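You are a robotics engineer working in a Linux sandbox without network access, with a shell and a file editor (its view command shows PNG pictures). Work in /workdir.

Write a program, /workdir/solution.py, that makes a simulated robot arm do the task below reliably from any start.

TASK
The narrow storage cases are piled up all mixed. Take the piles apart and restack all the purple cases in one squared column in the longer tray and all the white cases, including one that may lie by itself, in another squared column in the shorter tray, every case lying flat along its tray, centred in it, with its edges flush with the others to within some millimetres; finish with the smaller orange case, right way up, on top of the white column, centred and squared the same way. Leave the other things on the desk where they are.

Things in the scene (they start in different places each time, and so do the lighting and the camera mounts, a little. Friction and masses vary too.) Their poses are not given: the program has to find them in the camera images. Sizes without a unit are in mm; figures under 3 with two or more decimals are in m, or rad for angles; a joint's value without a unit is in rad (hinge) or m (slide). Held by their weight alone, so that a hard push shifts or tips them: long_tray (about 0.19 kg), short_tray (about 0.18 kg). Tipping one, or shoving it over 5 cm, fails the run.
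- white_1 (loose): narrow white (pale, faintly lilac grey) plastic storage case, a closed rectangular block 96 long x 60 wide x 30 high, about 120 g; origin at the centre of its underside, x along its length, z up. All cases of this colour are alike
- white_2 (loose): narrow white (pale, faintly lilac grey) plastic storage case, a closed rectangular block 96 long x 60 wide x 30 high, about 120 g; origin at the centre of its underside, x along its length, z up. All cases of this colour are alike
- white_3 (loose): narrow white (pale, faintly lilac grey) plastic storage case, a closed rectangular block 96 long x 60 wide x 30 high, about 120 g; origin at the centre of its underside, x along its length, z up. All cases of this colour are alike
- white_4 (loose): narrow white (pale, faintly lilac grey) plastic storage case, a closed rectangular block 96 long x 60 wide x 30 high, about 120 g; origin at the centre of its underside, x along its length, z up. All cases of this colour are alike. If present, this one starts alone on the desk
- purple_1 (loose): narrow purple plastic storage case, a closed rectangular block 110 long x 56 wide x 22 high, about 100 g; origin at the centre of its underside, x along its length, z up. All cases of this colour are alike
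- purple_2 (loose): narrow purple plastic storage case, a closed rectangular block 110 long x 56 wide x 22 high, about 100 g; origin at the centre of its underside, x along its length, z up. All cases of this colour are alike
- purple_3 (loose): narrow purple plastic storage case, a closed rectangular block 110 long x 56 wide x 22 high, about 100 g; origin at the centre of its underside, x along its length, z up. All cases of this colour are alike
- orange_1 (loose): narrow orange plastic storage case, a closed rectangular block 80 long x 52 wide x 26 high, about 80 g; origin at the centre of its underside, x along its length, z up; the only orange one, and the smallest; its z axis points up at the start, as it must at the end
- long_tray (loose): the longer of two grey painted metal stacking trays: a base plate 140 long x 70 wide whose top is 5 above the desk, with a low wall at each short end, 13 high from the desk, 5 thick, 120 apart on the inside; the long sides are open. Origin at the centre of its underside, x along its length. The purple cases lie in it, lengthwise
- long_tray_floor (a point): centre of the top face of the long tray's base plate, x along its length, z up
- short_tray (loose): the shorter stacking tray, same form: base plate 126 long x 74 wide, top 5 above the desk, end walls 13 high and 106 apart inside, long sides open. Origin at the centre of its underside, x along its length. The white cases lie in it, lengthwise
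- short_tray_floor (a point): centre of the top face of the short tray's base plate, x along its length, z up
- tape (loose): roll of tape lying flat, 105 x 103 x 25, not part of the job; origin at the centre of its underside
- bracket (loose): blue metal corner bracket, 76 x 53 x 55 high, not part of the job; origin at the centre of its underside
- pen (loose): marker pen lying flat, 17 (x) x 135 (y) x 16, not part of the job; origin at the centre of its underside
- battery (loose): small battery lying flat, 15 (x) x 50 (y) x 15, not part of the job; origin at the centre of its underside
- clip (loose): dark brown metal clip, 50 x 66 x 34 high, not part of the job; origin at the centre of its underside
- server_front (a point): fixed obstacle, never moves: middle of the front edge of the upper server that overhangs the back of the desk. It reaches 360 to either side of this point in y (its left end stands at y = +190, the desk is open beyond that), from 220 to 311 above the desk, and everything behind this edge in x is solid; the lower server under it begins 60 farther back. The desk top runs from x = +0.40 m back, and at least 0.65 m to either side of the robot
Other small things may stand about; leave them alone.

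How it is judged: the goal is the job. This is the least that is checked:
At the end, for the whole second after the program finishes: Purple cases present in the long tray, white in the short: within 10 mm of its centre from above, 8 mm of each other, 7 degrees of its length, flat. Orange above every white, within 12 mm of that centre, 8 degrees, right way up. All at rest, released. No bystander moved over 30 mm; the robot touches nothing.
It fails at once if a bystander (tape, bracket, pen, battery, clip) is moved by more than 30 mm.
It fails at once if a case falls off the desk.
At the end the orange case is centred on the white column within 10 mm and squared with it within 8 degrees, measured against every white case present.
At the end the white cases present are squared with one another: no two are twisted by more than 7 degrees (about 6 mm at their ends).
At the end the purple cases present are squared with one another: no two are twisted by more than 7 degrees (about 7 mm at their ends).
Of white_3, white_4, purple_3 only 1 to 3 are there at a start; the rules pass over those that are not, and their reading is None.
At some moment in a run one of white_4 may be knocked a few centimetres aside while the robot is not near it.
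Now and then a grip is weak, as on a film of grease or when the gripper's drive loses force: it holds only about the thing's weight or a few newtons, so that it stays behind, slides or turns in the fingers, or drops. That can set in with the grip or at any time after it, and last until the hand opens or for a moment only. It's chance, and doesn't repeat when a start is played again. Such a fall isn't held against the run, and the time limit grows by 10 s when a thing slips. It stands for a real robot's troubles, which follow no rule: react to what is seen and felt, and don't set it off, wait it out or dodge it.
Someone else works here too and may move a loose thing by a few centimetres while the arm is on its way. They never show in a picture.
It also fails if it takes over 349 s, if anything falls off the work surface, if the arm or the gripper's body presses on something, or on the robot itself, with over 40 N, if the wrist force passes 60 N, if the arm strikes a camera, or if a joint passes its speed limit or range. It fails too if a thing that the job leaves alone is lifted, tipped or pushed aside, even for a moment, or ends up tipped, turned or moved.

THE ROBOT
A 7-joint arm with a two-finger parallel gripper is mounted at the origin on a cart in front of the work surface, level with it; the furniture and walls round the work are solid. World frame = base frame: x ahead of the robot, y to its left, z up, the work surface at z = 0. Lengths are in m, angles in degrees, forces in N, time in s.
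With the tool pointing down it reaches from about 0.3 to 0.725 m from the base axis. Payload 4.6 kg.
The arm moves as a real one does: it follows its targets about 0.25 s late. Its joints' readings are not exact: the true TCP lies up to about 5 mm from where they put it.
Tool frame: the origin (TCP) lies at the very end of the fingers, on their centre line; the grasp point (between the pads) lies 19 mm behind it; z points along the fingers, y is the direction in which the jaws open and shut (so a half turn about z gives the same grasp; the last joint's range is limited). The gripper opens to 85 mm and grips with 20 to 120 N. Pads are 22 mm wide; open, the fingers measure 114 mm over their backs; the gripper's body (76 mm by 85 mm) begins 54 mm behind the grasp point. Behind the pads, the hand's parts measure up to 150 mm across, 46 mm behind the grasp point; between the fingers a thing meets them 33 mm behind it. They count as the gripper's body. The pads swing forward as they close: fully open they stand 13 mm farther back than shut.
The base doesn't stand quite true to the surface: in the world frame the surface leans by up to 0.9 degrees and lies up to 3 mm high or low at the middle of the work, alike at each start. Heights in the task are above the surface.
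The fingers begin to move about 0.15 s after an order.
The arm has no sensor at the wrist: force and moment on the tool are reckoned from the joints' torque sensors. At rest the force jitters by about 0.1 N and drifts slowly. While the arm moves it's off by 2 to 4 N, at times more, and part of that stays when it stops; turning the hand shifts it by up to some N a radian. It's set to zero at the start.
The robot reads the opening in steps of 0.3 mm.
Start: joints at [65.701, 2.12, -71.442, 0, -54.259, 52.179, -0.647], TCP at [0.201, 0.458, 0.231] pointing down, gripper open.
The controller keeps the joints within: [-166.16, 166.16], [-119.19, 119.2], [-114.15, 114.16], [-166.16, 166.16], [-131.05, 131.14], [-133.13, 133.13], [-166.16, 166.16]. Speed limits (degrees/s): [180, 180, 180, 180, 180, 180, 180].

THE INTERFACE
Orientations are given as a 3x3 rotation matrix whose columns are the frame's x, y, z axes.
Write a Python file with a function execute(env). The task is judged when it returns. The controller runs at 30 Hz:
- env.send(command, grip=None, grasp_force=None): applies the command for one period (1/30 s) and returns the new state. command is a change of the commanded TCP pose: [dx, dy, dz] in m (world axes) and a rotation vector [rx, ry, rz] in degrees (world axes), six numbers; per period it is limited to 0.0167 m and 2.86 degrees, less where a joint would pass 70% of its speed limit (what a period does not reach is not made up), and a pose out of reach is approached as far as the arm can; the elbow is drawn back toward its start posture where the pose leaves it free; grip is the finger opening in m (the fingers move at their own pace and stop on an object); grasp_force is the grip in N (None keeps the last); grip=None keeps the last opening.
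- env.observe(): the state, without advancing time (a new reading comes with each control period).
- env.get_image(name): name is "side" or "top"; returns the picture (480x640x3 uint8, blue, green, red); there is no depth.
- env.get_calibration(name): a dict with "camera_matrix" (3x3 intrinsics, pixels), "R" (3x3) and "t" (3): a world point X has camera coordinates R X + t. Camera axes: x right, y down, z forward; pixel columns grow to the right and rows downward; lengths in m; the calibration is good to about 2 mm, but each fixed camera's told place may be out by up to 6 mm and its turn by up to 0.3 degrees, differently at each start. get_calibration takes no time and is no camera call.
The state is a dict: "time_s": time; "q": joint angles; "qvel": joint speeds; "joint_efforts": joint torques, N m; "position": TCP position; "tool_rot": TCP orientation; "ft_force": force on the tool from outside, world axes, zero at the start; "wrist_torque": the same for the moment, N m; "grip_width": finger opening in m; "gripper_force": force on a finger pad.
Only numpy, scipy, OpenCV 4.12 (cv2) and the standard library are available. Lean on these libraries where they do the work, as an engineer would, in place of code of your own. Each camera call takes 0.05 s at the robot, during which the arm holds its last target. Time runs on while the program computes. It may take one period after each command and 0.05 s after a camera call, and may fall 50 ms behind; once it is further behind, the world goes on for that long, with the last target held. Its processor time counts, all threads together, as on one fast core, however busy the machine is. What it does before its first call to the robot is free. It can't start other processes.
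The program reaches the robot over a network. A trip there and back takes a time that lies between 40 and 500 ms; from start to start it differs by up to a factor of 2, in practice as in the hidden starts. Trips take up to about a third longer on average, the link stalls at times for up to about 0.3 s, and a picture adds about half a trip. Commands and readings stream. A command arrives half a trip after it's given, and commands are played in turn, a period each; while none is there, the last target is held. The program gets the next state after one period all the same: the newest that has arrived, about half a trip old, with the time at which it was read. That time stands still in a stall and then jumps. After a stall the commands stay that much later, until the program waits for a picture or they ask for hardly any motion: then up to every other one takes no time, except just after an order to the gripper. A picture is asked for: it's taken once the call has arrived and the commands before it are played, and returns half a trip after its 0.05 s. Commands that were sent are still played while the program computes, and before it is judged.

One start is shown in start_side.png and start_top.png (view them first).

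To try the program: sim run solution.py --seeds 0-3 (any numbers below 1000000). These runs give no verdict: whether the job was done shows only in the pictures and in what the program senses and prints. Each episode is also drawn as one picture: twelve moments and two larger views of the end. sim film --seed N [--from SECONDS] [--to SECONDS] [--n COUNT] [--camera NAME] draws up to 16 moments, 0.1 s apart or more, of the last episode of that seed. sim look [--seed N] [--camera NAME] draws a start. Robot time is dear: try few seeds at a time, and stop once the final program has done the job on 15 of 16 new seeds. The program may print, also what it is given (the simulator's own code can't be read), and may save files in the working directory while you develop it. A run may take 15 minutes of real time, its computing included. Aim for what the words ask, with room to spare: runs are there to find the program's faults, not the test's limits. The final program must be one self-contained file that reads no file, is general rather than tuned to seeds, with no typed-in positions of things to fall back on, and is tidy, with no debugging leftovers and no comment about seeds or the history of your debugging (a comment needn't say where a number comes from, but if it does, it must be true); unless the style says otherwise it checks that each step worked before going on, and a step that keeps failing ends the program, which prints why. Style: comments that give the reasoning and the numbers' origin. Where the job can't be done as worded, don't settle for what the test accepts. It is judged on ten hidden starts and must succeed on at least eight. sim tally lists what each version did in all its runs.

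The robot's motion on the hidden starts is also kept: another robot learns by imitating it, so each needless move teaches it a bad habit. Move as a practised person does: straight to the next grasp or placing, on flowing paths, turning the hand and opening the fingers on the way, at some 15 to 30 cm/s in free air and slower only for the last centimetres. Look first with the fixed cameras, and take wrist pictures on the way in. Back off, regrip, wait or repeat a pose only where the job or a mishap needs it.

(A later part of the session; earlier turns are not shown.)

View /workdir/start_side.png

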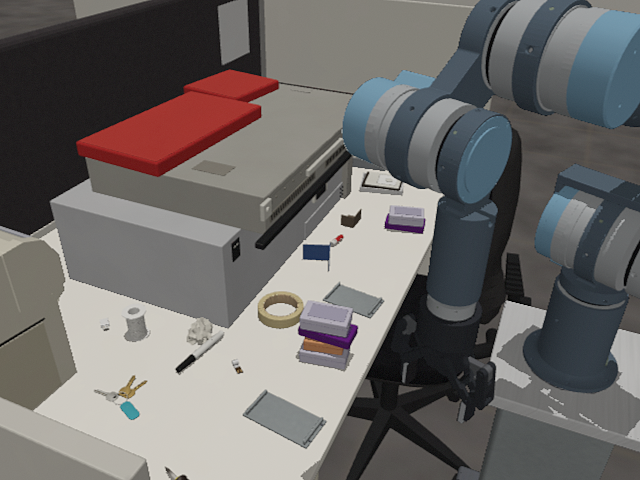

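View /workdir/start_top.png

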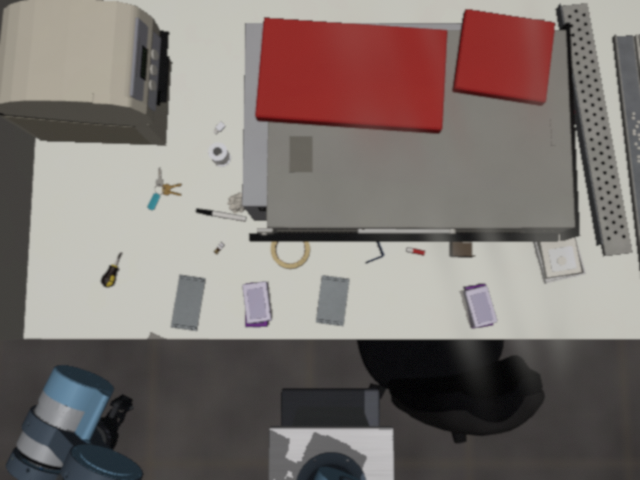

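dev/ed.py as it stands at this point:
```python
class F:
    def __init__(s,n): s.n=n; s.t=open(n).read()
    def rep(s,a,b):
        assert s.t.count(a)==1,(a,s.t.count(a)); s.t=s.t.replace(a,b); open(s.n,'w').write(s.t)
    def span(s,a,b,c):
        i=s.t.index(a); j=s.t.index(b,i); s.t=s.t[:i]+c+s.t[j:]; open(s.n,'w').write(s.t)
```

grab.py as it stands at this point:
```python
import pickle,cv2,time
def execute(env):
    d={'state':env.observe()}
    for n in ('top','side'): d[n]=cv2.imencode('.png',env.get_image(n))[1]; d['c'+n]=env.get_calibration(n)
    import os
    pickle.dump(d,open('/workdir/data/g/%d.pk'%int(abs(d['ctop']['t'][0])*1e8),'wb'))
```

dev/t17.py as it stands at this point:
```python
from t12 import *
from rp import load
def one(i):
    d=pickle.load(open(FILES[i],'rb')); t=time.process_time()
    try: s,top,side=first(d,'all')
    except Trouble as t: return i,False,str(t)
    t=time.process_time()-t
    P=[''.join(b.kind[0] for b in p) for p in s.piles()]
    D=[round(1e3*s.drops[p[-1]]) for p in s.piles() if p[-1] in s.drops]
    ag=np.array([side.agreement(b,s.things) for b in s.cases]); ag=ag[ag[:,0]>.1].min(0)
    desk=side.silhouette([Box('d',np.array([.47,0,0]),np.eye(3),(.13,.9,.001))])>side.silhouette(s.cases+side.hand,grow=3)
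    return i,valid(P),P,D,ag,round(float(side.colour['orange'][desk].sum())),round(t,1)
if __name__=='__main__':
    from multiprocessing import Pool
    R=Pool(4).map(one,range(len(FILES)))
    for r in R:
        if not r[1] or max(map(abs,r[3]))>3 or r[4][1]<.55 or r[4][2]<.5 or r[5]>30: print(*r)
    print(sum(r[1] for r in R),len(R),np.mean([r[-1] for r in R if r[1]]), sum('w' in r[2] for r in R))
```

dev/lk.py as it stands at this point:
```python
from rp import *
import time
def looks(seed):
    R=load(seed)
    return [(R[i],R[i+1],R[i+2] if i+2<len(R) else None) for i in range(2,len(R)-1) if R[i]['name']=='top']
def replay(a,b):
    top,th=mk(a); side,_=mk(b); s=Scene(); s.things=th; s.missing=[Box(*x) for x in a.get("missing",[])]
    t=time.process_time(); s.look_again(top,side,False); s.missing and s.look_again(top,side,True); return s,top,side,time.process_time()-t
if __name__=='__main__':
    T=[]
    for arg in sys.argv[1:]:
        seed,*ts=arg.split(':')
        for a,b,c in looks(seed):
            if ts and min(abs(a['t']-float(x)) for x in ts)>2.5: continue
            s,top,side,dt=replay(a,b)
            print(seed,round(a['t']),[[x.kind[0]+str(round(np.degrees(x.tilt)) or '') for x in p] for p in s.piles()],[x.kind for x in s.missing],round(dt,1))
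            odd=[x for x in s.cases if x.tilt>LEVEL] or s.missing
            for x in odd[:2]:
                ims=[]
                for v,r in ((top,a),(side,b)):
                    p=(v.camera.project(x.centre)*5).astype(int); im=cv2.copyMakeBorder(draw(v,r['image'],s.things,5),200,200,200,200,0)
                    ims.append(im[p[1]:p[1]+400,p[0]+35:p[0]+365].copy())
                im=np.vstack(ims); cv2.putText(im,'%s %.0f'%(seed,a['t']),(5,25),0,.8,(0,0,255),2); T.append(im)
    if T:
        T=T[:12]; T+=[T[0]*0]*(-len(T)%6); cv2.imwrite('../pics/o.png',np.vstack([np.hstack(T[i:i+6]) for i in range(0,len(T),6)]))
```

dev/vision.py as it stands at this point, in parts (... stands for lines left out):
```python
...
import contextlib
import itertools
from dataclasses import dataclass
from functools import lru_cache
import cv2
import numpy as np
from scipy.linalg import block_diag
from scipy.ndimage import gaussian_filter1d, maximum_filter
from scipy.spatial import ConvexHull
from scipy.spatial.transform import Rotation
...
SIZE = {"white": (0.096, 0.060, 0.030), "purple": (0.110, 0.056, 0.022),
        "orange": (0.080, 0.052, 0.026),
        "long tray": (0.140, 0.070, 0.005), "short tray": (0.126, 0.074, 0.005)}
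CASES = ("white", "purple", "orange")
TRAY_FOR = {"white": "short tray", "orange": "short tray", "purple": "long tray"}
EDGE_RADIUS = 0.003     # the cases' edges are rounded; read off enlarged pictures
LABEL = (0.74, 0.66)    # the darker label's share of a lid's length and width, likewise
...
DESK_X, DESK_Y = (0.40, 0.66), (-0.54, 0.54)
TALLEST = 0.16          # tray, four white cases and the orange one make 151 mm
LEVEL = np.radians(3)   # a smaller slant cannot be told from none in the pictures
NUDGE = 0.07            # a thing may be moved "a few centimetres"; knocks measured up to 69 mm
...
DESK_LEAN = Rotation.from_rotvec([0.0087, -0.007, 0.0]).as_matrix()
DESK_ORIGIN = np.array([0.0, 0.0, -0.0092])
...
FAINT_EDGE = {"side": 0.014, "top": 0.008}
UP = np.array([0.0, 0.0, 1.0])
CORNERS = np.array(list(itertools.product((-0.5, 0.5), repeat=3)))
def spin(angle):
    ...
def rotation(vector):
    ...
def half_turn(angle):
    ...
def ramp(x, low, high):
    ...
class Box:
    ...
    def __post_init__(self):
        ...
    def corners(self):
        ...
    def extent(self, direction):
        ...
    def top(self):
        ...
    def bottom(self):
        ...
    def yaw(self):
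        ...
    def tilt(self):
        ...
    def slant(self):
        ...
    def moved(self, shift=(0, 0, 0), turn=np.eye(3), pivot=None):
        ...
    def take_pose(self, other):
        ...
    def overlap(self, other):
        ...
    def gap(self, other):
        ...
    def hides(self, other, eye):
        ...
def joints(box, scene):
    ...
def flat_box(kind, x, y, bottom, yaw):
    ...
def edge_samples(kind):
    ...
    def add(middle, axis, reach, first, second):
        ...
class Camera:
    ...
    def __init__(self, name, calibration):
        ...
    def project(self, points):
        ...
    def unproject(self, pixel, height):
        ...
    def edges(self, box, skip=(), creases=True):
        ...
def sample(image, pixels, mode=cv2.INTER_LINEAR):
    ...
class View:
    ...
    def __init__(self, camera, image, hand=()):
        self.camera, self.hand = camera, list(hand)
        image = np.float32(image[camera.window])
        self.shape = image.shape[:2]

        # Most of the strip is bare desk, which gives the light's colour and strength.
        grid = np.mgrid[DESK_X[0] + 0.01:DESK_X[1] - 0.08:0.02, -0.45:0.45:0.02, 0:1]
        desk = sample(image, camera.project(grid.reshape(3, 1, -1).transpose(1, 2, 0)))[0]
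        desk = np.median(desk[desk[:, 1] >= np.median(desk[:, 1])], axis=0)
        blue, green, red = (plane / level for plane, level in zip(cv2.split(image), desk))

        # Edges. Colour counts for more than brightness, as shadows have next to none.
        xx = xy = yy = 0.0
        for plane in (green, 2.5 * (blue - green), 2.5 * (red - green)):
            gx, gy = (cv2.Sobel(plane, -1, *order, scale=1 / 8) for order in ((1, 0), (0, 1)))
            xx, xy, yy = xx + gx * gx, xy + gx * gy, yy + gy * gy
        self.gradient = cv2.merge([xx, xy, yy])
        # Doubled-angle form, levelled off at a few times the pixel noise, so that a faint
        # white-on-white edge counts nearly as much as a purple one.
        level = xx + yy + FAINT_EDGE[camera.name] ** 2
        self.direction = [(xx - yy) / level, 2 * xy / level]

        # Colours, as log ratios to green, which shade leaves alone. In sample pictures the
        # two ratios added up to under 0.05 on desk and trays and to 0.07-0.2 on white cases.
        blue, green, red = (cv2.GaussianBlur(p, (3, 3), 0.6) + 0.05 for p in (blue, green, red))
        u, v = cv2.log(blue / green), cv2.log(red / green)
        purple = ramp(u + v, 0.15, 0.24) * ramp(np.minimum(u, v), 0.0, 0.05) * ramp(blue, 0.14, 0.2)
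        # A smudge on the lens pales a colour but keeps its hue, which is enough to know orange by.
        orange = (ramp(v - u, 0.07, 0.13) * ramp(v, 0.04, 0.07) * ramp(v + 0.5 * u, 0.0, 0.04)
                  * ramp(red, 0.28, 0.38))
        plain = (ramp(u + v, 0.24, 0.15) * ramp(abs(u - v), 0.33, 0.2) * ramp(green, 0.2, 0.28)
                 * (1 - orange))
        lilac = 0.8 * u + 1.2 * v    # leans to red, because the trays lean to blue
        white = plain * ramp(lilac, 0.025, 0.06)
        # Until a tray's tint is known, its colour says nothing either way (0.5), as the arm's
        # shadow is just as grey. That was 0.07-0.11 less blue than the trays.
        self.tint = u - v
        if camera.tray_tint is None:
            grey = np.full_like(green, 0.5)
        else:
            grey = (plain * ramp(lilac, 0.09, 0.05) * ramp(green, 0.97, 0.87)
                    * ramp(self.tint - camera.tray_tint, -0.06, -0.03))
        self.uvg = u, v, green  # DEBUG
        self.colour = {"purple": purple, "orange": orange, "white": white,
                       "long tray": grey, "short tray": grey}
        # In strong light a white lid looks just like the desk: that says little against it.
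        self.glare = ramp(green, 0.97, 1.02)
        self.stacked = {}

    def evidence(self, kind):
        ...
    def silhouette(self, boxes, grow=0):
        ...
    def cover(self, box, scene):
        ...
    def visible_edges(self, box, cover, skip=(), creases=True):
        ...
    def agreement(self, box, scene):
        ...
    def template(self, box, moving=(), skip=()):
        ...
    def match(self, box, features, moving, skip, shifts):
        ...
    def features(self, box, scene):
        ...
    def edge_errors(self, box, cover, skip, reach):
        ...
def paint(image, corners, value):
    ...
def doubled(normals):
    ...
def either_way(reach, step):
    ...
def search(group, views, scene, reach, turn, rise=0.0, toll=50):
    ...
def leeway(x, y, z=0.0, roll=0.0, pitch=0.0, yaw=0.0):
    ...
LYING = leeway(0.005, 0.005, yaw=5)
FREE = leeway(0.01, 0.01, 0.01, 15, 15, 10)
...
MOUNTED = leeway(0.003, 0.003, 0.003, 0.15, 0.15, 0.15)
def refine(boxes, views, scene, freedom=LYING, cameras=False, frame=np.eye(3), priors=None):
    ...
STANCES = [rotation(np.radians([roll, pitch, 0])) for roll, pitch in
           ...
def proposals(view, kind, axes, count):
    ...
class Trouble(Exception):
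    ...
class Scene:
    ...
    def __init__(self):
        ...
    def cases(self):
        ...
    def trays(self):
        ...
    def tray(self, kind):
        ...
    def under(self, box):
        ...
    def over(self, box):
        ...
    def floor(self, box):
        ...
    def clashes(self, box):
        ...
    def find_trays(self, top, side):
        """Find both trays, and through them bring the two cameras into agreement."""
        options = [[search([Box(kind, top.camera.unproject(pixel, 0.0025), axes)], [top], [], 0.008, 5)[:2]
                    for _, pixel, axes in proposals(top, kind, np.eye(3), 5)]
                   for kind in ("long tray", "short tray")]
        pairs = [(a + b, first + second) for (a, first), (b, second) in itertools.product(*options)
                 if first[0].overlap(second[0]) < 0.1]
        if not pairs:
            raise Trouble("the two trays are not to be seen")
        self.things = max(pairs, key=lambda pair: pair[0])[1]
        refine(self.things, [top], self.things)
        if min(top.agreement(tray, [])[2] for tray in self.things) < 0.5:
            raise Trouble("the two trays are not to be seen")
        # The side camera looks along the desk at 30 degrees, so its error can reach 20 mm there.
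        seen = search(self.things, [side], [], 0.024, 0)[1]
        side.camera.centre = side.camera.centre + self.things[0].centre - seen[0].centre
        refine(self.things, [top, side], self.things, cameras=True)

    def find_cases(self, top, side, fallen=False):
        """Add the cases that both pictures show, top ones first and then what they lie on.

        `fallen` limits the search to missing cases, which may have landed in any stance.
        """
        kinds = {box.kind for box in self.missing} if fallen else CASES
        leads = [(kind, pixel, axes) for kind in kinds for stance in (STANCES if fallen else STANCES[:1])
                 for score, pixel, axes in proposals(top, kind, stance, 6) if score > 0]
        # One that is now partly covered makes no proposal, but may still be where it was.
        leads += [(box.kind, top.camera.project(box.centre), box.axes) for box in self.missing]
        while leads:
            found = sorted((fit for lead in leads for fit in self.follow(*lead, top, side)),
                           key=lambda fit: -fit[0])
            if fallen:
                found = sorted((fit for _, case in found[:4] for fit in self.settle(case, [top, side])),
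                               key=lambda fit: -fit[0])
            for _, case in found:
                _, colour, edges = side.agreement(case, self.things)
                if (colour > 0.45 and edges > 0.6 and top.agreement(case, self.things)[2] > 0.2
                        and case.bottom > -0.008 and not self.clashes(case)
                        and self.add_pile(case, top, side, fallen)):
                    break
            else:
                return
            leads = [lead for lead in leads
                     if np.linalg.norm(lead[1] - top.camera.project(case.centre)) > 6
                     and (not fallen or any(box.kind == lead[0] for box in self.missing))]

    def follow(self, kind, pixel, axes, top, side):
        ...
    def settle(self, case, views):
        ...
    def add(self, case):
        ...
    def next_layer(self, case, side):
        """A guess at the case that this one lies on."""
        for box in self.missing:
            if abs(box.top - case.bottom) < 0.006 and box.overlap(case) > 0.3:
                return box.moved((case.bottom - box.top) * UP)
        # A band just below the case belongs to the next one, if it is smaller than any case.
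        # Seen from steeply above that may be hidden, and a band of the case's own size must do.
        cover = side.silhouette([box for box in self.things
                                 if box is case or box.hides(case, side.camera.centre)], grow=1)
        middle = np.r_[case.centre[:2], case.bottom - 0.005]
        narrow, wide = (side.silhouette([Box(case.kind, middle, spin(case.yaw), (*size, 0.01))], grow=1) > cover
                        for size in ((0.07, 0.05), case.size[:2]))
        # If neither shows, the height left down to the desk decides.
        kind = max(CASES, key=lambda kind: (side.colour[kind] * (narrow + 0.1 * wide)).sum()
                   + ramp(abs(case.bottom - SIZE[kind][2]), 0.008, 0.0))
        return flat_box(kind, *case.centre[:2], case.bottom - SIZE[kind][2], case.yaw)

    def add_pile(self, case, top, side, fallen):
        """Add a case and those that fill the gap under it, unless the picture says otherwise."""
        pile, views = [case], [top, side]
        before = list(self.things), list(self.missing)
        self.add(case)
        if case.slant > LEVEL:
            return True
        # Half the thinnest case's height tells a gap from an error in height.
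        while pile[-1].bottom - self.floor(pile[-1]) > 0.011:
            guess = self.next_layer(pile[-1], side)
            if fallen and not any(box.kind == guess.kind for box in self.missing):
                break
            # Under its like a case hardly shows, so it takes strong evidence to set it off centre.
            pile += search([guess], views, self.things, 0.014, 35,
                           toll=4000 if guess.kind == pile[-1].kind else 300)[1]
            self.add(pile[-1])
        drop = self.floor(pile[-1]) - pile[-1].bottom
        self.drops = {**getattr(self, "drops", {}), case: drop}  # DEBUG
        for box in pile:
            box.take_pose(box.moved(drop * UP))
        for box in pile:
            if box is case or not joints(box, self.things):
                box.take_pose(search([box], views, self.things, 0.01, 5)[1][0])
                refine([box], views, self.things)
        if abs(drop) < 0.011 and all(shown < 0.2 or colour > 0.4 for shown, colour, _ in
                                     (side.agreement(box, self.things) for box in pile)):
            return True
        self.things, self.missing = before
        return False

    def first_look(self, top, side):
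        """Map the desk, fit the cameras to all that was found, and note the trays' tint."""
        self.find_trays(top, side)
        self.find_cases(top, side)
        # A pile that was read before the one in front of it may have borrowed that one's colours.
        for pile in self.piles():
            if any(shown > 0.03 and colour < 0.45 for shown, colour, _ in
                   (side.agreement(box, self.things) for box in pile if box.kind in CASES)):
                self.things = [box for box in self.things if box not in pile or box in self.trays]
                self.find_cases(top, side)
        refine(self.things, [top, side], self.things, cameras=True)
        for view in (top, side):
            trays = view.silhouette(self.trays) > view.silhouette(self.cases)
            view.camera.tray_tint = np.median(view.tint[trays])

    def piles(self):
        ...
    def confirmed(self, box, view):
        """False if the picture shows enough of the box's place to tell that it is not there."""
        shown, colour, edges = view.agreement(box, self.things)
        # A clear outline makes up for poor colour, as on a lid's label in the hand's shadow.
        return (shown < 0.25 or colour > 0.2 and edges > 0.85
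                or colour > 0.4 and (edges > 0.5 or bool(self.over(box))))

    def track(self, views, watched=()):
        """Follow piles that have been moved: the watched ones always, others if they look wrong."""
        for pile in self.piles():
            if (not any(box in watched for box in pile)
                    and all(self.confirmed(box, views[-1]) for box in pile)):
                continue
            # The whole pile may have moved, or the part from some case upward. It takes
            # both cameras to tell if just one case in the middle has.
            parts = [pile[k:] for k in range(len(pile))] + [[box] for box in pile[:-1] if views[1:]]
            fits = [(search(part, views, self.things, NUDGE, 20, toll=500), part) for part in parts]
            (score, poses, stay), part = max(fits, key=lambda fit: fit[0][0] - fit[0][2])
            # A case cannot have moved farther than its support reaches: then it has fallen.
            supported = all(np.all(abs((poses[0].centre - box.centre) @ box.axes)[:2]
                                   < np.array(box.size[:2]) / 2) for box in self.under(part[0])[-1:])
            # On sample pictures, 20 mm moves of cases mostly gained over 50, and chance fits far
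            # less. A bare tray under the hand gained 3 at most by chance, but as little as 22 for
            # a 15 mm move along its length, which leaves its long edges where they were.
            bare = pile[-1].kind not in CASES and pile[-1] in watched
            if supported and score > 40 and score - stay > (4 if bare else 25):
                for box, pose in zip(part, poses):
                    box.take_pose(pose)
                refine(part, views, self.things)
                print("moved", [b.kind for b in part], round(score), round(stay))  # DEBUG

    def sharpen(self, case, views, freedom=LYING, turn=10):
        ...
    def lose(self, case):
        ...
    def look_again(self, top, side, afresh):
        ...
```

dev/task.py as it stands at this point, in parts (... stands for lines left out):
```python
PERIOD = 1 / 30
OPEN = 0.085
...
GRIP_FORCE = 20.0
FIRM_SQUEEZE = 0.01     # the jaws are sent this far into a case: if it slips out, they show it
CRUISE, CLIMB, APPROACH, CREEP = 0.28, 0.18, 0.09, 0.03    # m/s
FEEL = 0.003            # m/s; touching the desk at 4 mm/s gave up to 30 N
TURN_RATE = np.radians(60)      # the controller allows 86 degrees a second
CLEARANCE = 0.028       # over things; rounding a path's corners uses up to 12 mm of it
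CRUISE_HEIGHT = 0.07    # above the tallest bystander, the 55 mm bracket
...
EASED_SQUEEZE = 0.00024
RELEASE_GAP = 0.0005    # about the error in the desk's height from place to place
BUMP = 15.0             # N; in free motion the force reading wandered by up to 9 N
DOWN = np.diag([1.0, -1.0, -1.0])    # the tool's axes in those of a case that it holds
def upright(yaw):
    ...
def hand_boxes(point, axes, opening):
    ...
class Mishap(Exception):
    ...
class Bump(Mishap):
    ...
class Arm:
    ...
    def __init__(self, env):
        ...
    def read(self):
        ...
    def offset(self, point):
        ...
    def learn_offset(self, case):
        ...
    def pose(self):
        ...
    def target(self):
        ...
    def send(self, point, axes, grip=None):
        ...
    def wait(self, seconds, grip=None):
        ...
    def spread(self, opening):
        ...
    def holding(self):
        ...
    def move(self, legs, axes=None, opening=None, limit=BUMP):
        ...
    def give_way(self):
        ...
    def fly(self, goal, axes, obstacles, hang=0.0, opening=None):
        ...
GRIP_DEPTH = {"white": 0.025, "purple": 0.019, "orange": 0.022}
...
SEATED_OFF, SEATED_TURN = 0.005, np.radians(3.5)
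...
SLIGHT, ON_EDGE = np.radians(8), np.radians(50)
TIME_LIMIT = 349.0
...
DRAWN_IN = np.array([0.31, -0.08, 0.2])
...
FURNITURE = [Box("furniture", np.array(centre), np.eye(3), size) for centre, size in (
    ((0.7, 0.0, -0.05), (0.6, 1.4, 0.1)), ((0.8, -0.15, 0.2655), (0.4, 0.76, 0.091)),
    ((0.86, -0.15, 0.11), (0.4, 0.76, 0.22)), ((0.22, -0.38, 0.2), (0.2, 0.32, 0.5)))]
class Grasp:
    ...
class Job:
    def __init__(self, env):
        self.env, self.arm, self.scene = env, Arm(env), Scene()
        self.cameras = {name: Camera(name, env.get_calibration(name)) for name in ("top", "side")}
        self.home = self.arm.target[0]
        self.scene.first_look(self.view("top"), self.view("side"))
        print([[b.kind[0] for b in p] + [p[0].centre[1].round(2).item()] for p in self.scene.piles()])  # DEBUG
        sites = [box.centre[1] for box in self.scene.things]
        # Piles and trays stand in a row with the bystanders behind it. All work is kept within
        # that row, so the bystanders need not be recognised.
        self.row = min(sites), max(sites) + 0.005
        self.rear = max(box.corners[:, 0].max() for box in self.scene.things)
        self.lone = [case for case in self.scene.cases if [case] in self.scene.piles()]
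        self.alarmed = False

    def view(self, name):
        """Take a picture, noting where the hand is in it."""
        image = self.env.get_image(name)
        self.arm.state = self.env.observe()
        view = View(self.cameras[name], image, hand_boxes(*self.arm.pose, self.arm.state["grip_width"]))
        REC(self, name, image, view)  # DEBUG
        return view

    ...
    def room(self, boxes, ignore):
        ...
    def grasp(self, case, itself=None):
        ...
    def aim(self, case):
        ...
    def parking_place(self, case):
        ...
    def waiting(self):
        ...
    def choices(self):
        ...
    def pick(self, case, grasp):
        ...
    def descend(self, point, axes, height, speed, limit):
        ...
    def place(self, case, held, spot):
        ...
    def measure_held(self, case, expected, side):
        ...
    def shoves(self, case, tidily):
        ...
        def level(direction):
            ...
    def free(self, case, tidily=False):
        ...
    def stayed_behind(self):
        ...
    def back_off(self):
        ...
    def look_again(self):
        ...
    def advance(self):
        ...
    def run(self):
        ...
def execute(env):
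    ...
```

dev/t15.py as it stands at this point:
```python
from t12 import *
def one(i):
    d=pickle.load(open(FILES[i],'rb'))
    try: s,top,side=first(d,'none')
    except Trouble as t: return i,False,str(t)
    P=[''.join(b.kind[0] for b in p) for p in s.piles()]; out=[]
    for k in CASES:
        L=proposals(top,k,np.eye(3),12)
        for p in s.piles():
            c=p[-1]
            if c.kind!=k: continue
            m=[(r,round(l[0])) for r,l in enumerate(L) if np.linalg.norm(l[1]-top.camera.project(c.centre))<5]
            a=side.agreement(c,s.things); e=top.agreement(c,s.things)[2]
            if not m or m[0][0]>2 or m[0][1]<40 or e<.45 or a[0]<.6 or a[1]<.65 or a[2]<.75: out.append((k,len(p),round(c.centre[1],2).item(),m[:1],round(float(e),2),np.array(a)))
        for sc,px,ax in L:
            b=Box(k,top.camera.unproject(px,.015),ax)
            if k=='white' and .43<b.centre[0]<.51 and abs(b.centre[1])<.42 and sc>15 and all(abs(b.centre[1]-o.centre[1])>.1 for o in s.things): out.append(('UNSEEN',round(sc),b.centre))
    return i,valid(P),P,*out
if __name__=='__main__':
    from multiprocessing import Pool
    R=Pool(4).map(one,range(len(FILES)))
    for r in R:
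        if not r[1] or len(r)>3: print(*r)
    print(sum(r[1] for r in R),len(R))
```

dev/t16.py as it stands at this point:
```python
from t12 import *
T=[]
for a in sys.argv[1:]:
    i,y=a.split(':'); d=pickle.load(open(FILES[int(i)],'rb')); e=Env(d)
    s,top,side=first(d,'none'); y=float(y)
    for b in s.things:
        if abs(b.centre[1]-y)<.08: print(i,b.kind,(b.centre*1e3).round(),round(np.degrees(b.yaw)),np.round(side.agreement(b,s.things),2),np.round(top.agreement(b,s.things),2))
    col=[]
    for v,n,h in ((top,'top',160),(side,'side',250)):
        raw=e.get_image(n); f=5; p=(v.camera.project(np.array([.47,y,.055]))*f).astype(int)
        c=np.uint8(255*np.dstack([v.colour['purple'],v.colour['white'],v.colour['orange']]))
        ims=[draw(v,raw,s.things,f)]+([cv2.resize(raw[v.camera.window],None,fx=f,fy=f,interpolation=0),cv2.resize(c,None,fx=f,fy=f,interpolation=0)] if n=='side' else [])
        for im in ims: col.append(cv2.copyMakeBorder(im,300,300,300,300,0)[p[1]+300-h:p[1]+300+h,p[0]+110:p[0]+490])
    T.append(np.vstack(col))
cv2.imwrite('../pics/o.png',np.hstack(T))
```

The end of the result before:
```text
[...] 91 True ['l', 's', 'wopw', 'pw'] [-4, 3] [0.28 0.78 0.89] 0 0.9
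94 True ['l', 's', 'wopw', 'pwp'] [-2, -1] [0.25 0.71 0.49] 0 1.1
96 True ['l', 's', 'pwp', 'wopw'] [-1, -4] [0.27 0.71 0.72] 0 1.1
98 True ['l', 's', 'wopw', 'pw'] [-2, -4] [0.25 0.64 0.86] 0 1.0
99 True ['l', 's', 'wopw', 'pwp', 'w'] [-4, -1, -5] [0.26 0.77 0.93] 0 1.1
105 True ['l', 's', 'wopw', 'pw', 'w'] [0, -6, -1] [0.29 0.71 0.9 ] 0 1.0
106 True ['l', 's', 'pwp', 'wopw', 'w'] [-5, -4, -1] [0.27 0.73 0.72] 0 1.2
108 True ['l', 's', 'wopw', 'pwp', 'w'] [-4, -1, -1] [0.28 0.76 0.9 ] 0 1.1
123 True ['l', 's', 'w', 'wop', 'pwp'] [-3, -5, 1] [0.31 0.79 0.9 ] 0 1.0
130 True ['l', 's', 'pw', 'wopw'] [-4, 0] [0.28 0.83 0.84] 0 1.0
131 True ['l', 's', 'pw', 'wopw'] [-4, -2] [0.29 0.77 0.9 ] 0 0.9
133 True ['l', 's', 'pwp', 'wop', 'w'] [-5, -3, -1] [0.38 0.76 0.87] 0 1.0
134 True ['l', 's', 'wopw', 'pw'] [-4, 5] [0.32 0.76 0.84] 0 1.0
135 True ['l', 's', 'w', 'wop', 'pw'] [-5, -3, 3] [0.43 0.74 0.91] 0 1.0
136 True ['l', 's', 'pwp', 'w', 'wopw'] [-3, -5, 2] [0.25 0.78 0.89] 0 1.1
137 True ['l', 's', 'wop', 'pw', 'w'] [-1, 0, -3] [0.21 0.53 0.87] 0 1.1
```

```bash
cd /workdir/dev; python - <<'E'
from ed import F
v=F('vision.py'); t=F('task.py')
v.rep("""        self.drops = {**getattr(self, "drops", {}), case: drop}  # DEBUG
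""","")
v.rep("""        self.uvg = u, v, green  # DEBUG
""","")
v.rep("proposals(top, kind, stance, 6) if score > 0]","proposals(top, kind, stance, 7) if score > -20]")
v.rep("""                if (colour > 0.45 and edges > 0.6 and top.agreement(case, self.things)[2] > 0.2
""","""                # From above, a white lid in strong light agreed by as little as 0.16.
                if (colour > 0.45 and edges > 0.6 and top.agreement(case, self.things)[2] > 0.12
""")
v.span("        # A clear outline makes up","\n    def track(","""        # A clear outline makes up for poor colour, as behind a smudge on the lens.
        return shown < 0.25 or edges > 0.85 or colour > 0.4 and (edges > 0.5 or bool(self.over(box)))
""")
v.rep("""        refine(self.things, [top, side], self.things, cameras=True)
        for view in (top, side):""","""        white, purple, orange = (sum(box.kind == kind for box in self.things) for kind in CASES)
        # The task has 2-4 white cases, 2-3 purple and one orange, and six or more in all.
        if not (2 <= white <= 4 and 2 <= purple <= 3 and orange == 1 and white + purple >= 5):
            raise Trouble(f"the pictures show {white} white, {purple} purple and {orange} orange cases")
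        refine(self.things, [top, side], self.things, cameras=True)
        for view in (top, side):""")
v.rep("""        narrow, wide = (side.silhouette([Box(case.kind, middle, spin(case.yaw), (*size, 0.01))], grow=1) > cover
                        for size in ((0.07, 0.05), case.size[:2]))
""","""        bands = [Box(case.kind, middle, spin(case.yaw), (*size, 0.01))
                 for size in ((0.07, 0.05), case.size[:2])]
        narrow, wide = (side.silhouette([band], grow=1) > cover for band in bands)
""")
t.span("        self.env, self.arm, self.scene = env","        print([[b.kind[0]","""        self.env, self.arm = env, Arm(env)
        self.home = self.arm.target[0]
        try:
            self.survey()
        except Trouble as trouble:
            # Raising the hand takes the wrist off the far end of the row, and shifts its shadow.
            print(f"{trouble}; looking again")
            self.arm.move([(self.home + 0.1 * UP, CLIMB)])
            self.arm.wait(0.5)
            self.survey()
""")
t.rep("""    def view(self, name):
""",'''    def survey(self):
        """Start a new map, from the cameras' poses as told."""
        self.cameras = {name: Camera(name, self.env.get_calibration(name)) for name in ("top", "side")}
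        self.scene = Scene()
        self.scene.first_look(self.view("top"), self.view("side"))

    def view(self, name):
''')
E
cat vision.py task.py > both.py; cd ..; sim run grab.py --seeds 1140-1219 | tail -1; cd dev
sed -i 's/^    D=.*/    D=[0]/' t17.py; python t17.py; sed -i "s/first(d,'none')/first(d,'all')/" t15.py; python t15.py | grep UNSEEN
```

```bash
cd /workdir/dev; python lk.py 8 9 10 11 12 13 16 102 207 2>&1 | grep -v moved; grep -h looked ../data/r{8,9,10,11,12,13,16,102,207}.txt
```

```text
80 run
75 True ['l', 's', 'wop', 'w', 'pw'] [0] [0.27 0.47 0.9 ] 0 0.9
93 False the pictures show 2 white, 1 purple and 0 orange cases
94 True ['l', 's', 'wopw', 'pwp'] [0] [0.25 0.71 0.49] 0 0.9
137 True ['l', 's', 'wop', 'pw', 'w'] [0] [0.21 0.53 0.87] 0 1.0
145 False the pictures show 6 white, 1 purple and 1 orange cases
208 True ['l', 's', 'wopw', 'pw'] [0] [0.39 0.45 0.84] 0 1.2
218 220 0.9839449541284405 139
```

```text
8 9 [['l'], ['s'], ['p', 'w'], ['w'], ['w', 'o', 'p', 'w'], ['p90']] [] 1.5
8 29 [['l', 'p'], ['s', 'w'], ['p', 'w'], ['w', 'o'], ['p90'], ['w']] [] 3.7
8 46 [['l', 'p'], ['s', 'w'], ['p', 'w'], ['w', 'o'], ['w'], ['p90']] [] 2.4
8 66 [['l', 'p'], ['s', 'w', 'w'], ['p'], ['w', 'o'], ['w'], ['p90']] [] 2.2
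8 120 [['l', 'p', 'p'], ['s', 'w', 'w', 'w', 'w', 'o'], ['p90']] [] 1.5
8 128 [['l', 'p', 'p'], ['s', 'w', 'w', 'w', 'w', 'o'], ['p90']] [] 1.5
8 137 [['l', 'p', 'p'], ['s', 'w', 'w', 'w', 'w', 'o'], ['p90']] [] 2.6
8 147 [['l', 'p', 'p'], ['s', 'w', 'w', 'w', 'w', 'o'], ['p90']] [] 2.6
8 156 [['l', 'p', 'p'], ['s', 'w', 'w', 'w', 'w', 'o'], ['p90']] [] 2.6
8 167 [['l', 'p', 'p'], ['s', 'w', 'w', 'w', 'w', 'o'], ['p']] [] 1.5
8 180 [['l', 'p', 'p', 'p'], ['s', 'w', 'w', 'w', 'w', 'o']] [] 1.5
9 42 [['l', 'p', 'p'], ['s', 'w'], ['w'], ['w'], ['o']] [] 1.2
9 51 [['l', 'p', 'p'], ['s', 'w'], ['w'], ['w'], ['o']] [] 1.2
9 82 [['l', 'p', 'p'], ['s', 'w', 'w', 'w', 'o']] [] 1.2
10 83 [['l', 'p', 'p', 'p'], ['s', 'w', 'w', 'w', 'w', 'o']] [] 1.7
11 10 [['l', 'w4'], ['s'], ['w'], ['w', 'o', 'p'], ['p', 'w', 'p']] [] 1.7
11 19 [['l'], ['s'], ['w'], ['w', 'o', 'p'], ['p', 'w', 'p'], ['w']] [] 3.5
11 30 [['l'], ['s'], ['w', 'o', 'p'], ['w', 'p'], ['p', 'w'], ['w']] [] 3.0
11 120 [['l', 'p', 'p', 'p'], ['s', 'w', 'w', 'w', 'w', 'o']] [] 1.7
11 168 [['l', 'p', 'p', 'p'], ['s', 'w', 'w', 'w', 'w', 'o']] [] 1.7
11 238 [['l', 'p', 'p', 'p'], ['s', 'w', 'w', 'w', 'w', 'o']] [] 1.7
12 48 [['l', 'p', 'p'], ['s', 'w', 'w'], ['w'], ['w', 'o'], ['p']] [] 1.4
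12 67 [['l', 'p', 'p', 'p'], ['s', 'w', 'w'], ['w'], ['w'], ['o']] [] 1.2
12 80 [['l', 'p', 'p', 'p'], ['s', 'w', 'w'], ['w'], ['o'], ['w']] [] 9.7
12 104 [['l', 'p', 'p', 'p'], ['s', 'w'], ['w'], ['o'], ['w'], ['w']] [] 1.7
12 145 [['l', 'p', 'p', 'p'], ['s', 'w', 'w', 'w', 'w', 'o']] [] 1.9
13 9 [['l', 'w'], ['s'], ['w', 'o', 'p'], ['p', 'w', 'p']] [] 1.7
13 27 [['l'], ['s', 'w'], ['w', 'o', 'p'], ['p', 'w'], ['p']] [] 1.5
13 88 [['l', 'p', 'p', 'p'], ['s', 'w', 'w', 'w', 'o']] [] 1.4
16 12 [['l'], ['s'], ['w'], ['w', 'o'], ['p', 'w'], ['p']] [] 1.3
16 53 [['l', 'p', 'p'], ['s', 'w', 'w'], ['w'], ['o']] [] 1.3
16 80 [['l', 'p', 'p'], ['s', 'w', 'w', 'w', 'o']] [] 1.2
102 66 [['l', 'p', 'p'], ['s', 'w', 'w', 'w'], ['o']] [] 1.2
102 84 [['l', 'p', 'p'], ['s', 'w', 'w', 'w', 'o']] [] 1.3
207 85 [['l', 'p', 'p', 'p'], ['s', 'w', 'w', 'w', 'w', 'o']] [] 1.6
    looked [['l'], ['s'], ['p', 'w'], ['w'], ['w', 'o', 'p', 'w'], ['p90']] missing []
    looked [['l', 'p6'], ['s', 'w'], ['p', 'w'], ['w', 'o'], ['p24'], ['w']] missing []
    looked [['l', 'p'], ['s', 'w'], ['p', 'w'], ['w', 'o'], ['p26'], ['w']] missing []
    looked [['l', 'p'], ['s', 'w', 'w'], ['p'], ['w', 'o'], ['w'], ['p35']] missing []
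    looked [['l', 'p', 'p'], ['s', 'w', 'w', 'w', 'w', 'o'], ['p27']] missing []
    looked [['l', 'p', 'p'], ['s', 'w', 'w', 'w', 'w', 'o'], ['p25']] missing []
    looked [['l', 'p', 'p'], ['s', 'w', 'w', 'w', 'w', 'o'], ['p25']] missing []
    looked [['l', 'p', 'p'], ['s', 'w', 'w', 'w', 'w', 'o'], ['p26']] missing []
    looked [['l', 'p', 'p'], ['s', 'w', 'w', 'w', 'w', 'o'], ['p77']] missing []
    looked [['l', 'p', 'p'], ['s', 'w', 'w', 'w', 'w', 'o'], ['p']] missing []
    looked [['l', 'p', 'p', 'p'], ['s', 'w', 'w', 'w', 'w', 'o']] missing []
    looked [['l', 'p', 'p'], ['s', 'w'], ['w'], ['w'], ['o6']] missing []
    looked [['l', 'p', 'p'], ['s', 'w'], ['w'], ['w'], ['o']] missing []
    looked [['l', 'p', 'p'], ['s', 'w', 'w', 'w', 'o']] missing []
    looked [['l', 'p', 'p', 'p'], ['s', 'w', 'w', 'w', 'w', 'o']] missing []
    looked [['l', 'w4'], ['s'], ['w'], ['w', 'o', 'p'], ['p', 'w', 'p']] missing []
    looked [['l'], ['s'], ['w'], ['w', 'o', 'p'], ['w'], ['p', 'w', 'p']] missing []
    looked [['l'], ['s'], ['w', 'o', 'p'], ['w', 'p'], ['p', 'w'], ['w']] missing []
    looked [['l', 'p', 'p', 'p'], ['s', 'w', 'w', 'w', 'w', 'o']] missing []
    looked [['l', 'p', 'p', 'p'], ['s', 'w', 'w', 'w', 'w', 'o']] missing []
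    looked [['l', 'p', 'p', 'p'], ['s', 'w', 'w', 'w', 'w', 'o']] missing []
    looked [['l', 'p', 'p'], ['s', 'w', 'w'], ['w'], ['w', 'o'], ['p']] missing []
    looked [['l', 'p', 'p', 'p'], ['s', 'w', 'w'], ['w'], ['w'], ['o']] missing []
    looked [['l', 'p', 'p', 'p'], ['s', 'w', 'w'], ['w'], ['o'], ['w']] missing []
    looked [['l', 'p', 'p', 'p'], ['s', 'w'], ['w'], ['o'], ['w'], ['w']] missing []
    looked [['l', 'p', 'p', 'p'], ['s', 'w', 'w', 'w', 'w', 'o']] missing []
    looked [['l', 'w'], ['s'], ['w', 'o', 'p'], ['p', 'w', 'p']] missing []
    looked [['l'], ['s', 'w'], ['w', 'o', 'p'], ['p', 'w'], ['p']] missing []
    looked [['l', 'p', 'p', 'p'], ['s', 'w', 'w', 'w', 'o']] missing []
    looked [['l'], ['s'], ['w'], ['w', 'o'], ['p', 'w'], ['p']] missing []
    looked [['l', 'p', 'p'], ['s', 'w', 'w'], ['w'], ['o']] missing []
    looked [['l', 'p', 'p'], ['s', 'w', 'w', 'w', 'o']] missing []
    looked [['l', 'p', 'p'], ['s', 'w', 'w', 'w'], ['o']] missing []
    looked [['l', 'p', 'p'], ['s', 'w', 'w', 'w', 'o']] missing []
    looked [['l', 'p', 'p', 'p'], ['s', 'w', 'w', 'w', 'w', 'o']] missing []
```

```bash
cd /workdir/dev; sed -i "s/    s,top,side=first(d,'none'); y=float(y)/    h=[]; top,side=[View(Camera(n,d['c'+n]),e.get_image(n),h) for n in('top','side')]; s=Scene(); y=float(y)\n    with contextlib.suppress(Trouble): s.first_look(top,side)\n    print([(''.join(b.kind[0] for b in p),p[0].centre[1].round(2).item()) for p in s.piles()])/" t16.py; python t16.py 145:-.38 145:-.19 145:0 145:.19 145:.38
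```

View /workdir/pics/o.png

```text
[('l', -0.19), ('s', -0.37), ('wwp', 0.19), ('woww', 0.38), ('w', 0.01)]
145 short tray [ 458. -374.    2.] 1 [1.   0.5  0.88] [1.   0.5  0.94]
[('l', -0.19), ('s', -0.37), ('wwp', 0.19), ('woww', 0.38), ('w', 0.01)]
145 long tray [ 452. -188.    3.] -4 [1.  0.5 0.9] [1.   0.5  0.92]
[('l', -0.19), ('s', -0.37), ('wwp', 0.19), ('woww', 0.38), ('w', 0.01)]
145 white [464.   7.  15.] -15 [1.   0.82 0.92] [1.   0.   0.56]
[('l', -0.19), ('s', -0.37), ('wwp', 0.19), ('woww', 0.38), ('w', 0.01)]
145 purple [473. 200.  71.] -1 [1.   0.62 0.8 ] [1.   0.87 0.93]
145 white [471. 192.  45.] -5 [0.29 0.6  0.55] [0.19 0.53 0.55]
145 white [469. 186.  15.] 0 [0.32 0.73 0.69] [0.16 0.34 0.93]
[('l', -0.19), ('s', -0.37), ('wwp', 0.19), ('woww', 0.38), ('w', 0.01)]
145 white [459. 399. 101.] -2 [1.   0.53 0.88] [1.   0.04 0.54]
145 white [455. 389.  71.] 0 [0.25 0.58 0.49] [0.28 0.7  0.55]
145 orange [459. 390.  43.] -7 [0.22 0.78 0.97] [0.03 0.   0.55]
145 white [465. 385.  15.] -1 [0.34 0.6  0.95] [0.27 0.31 0.85]
```

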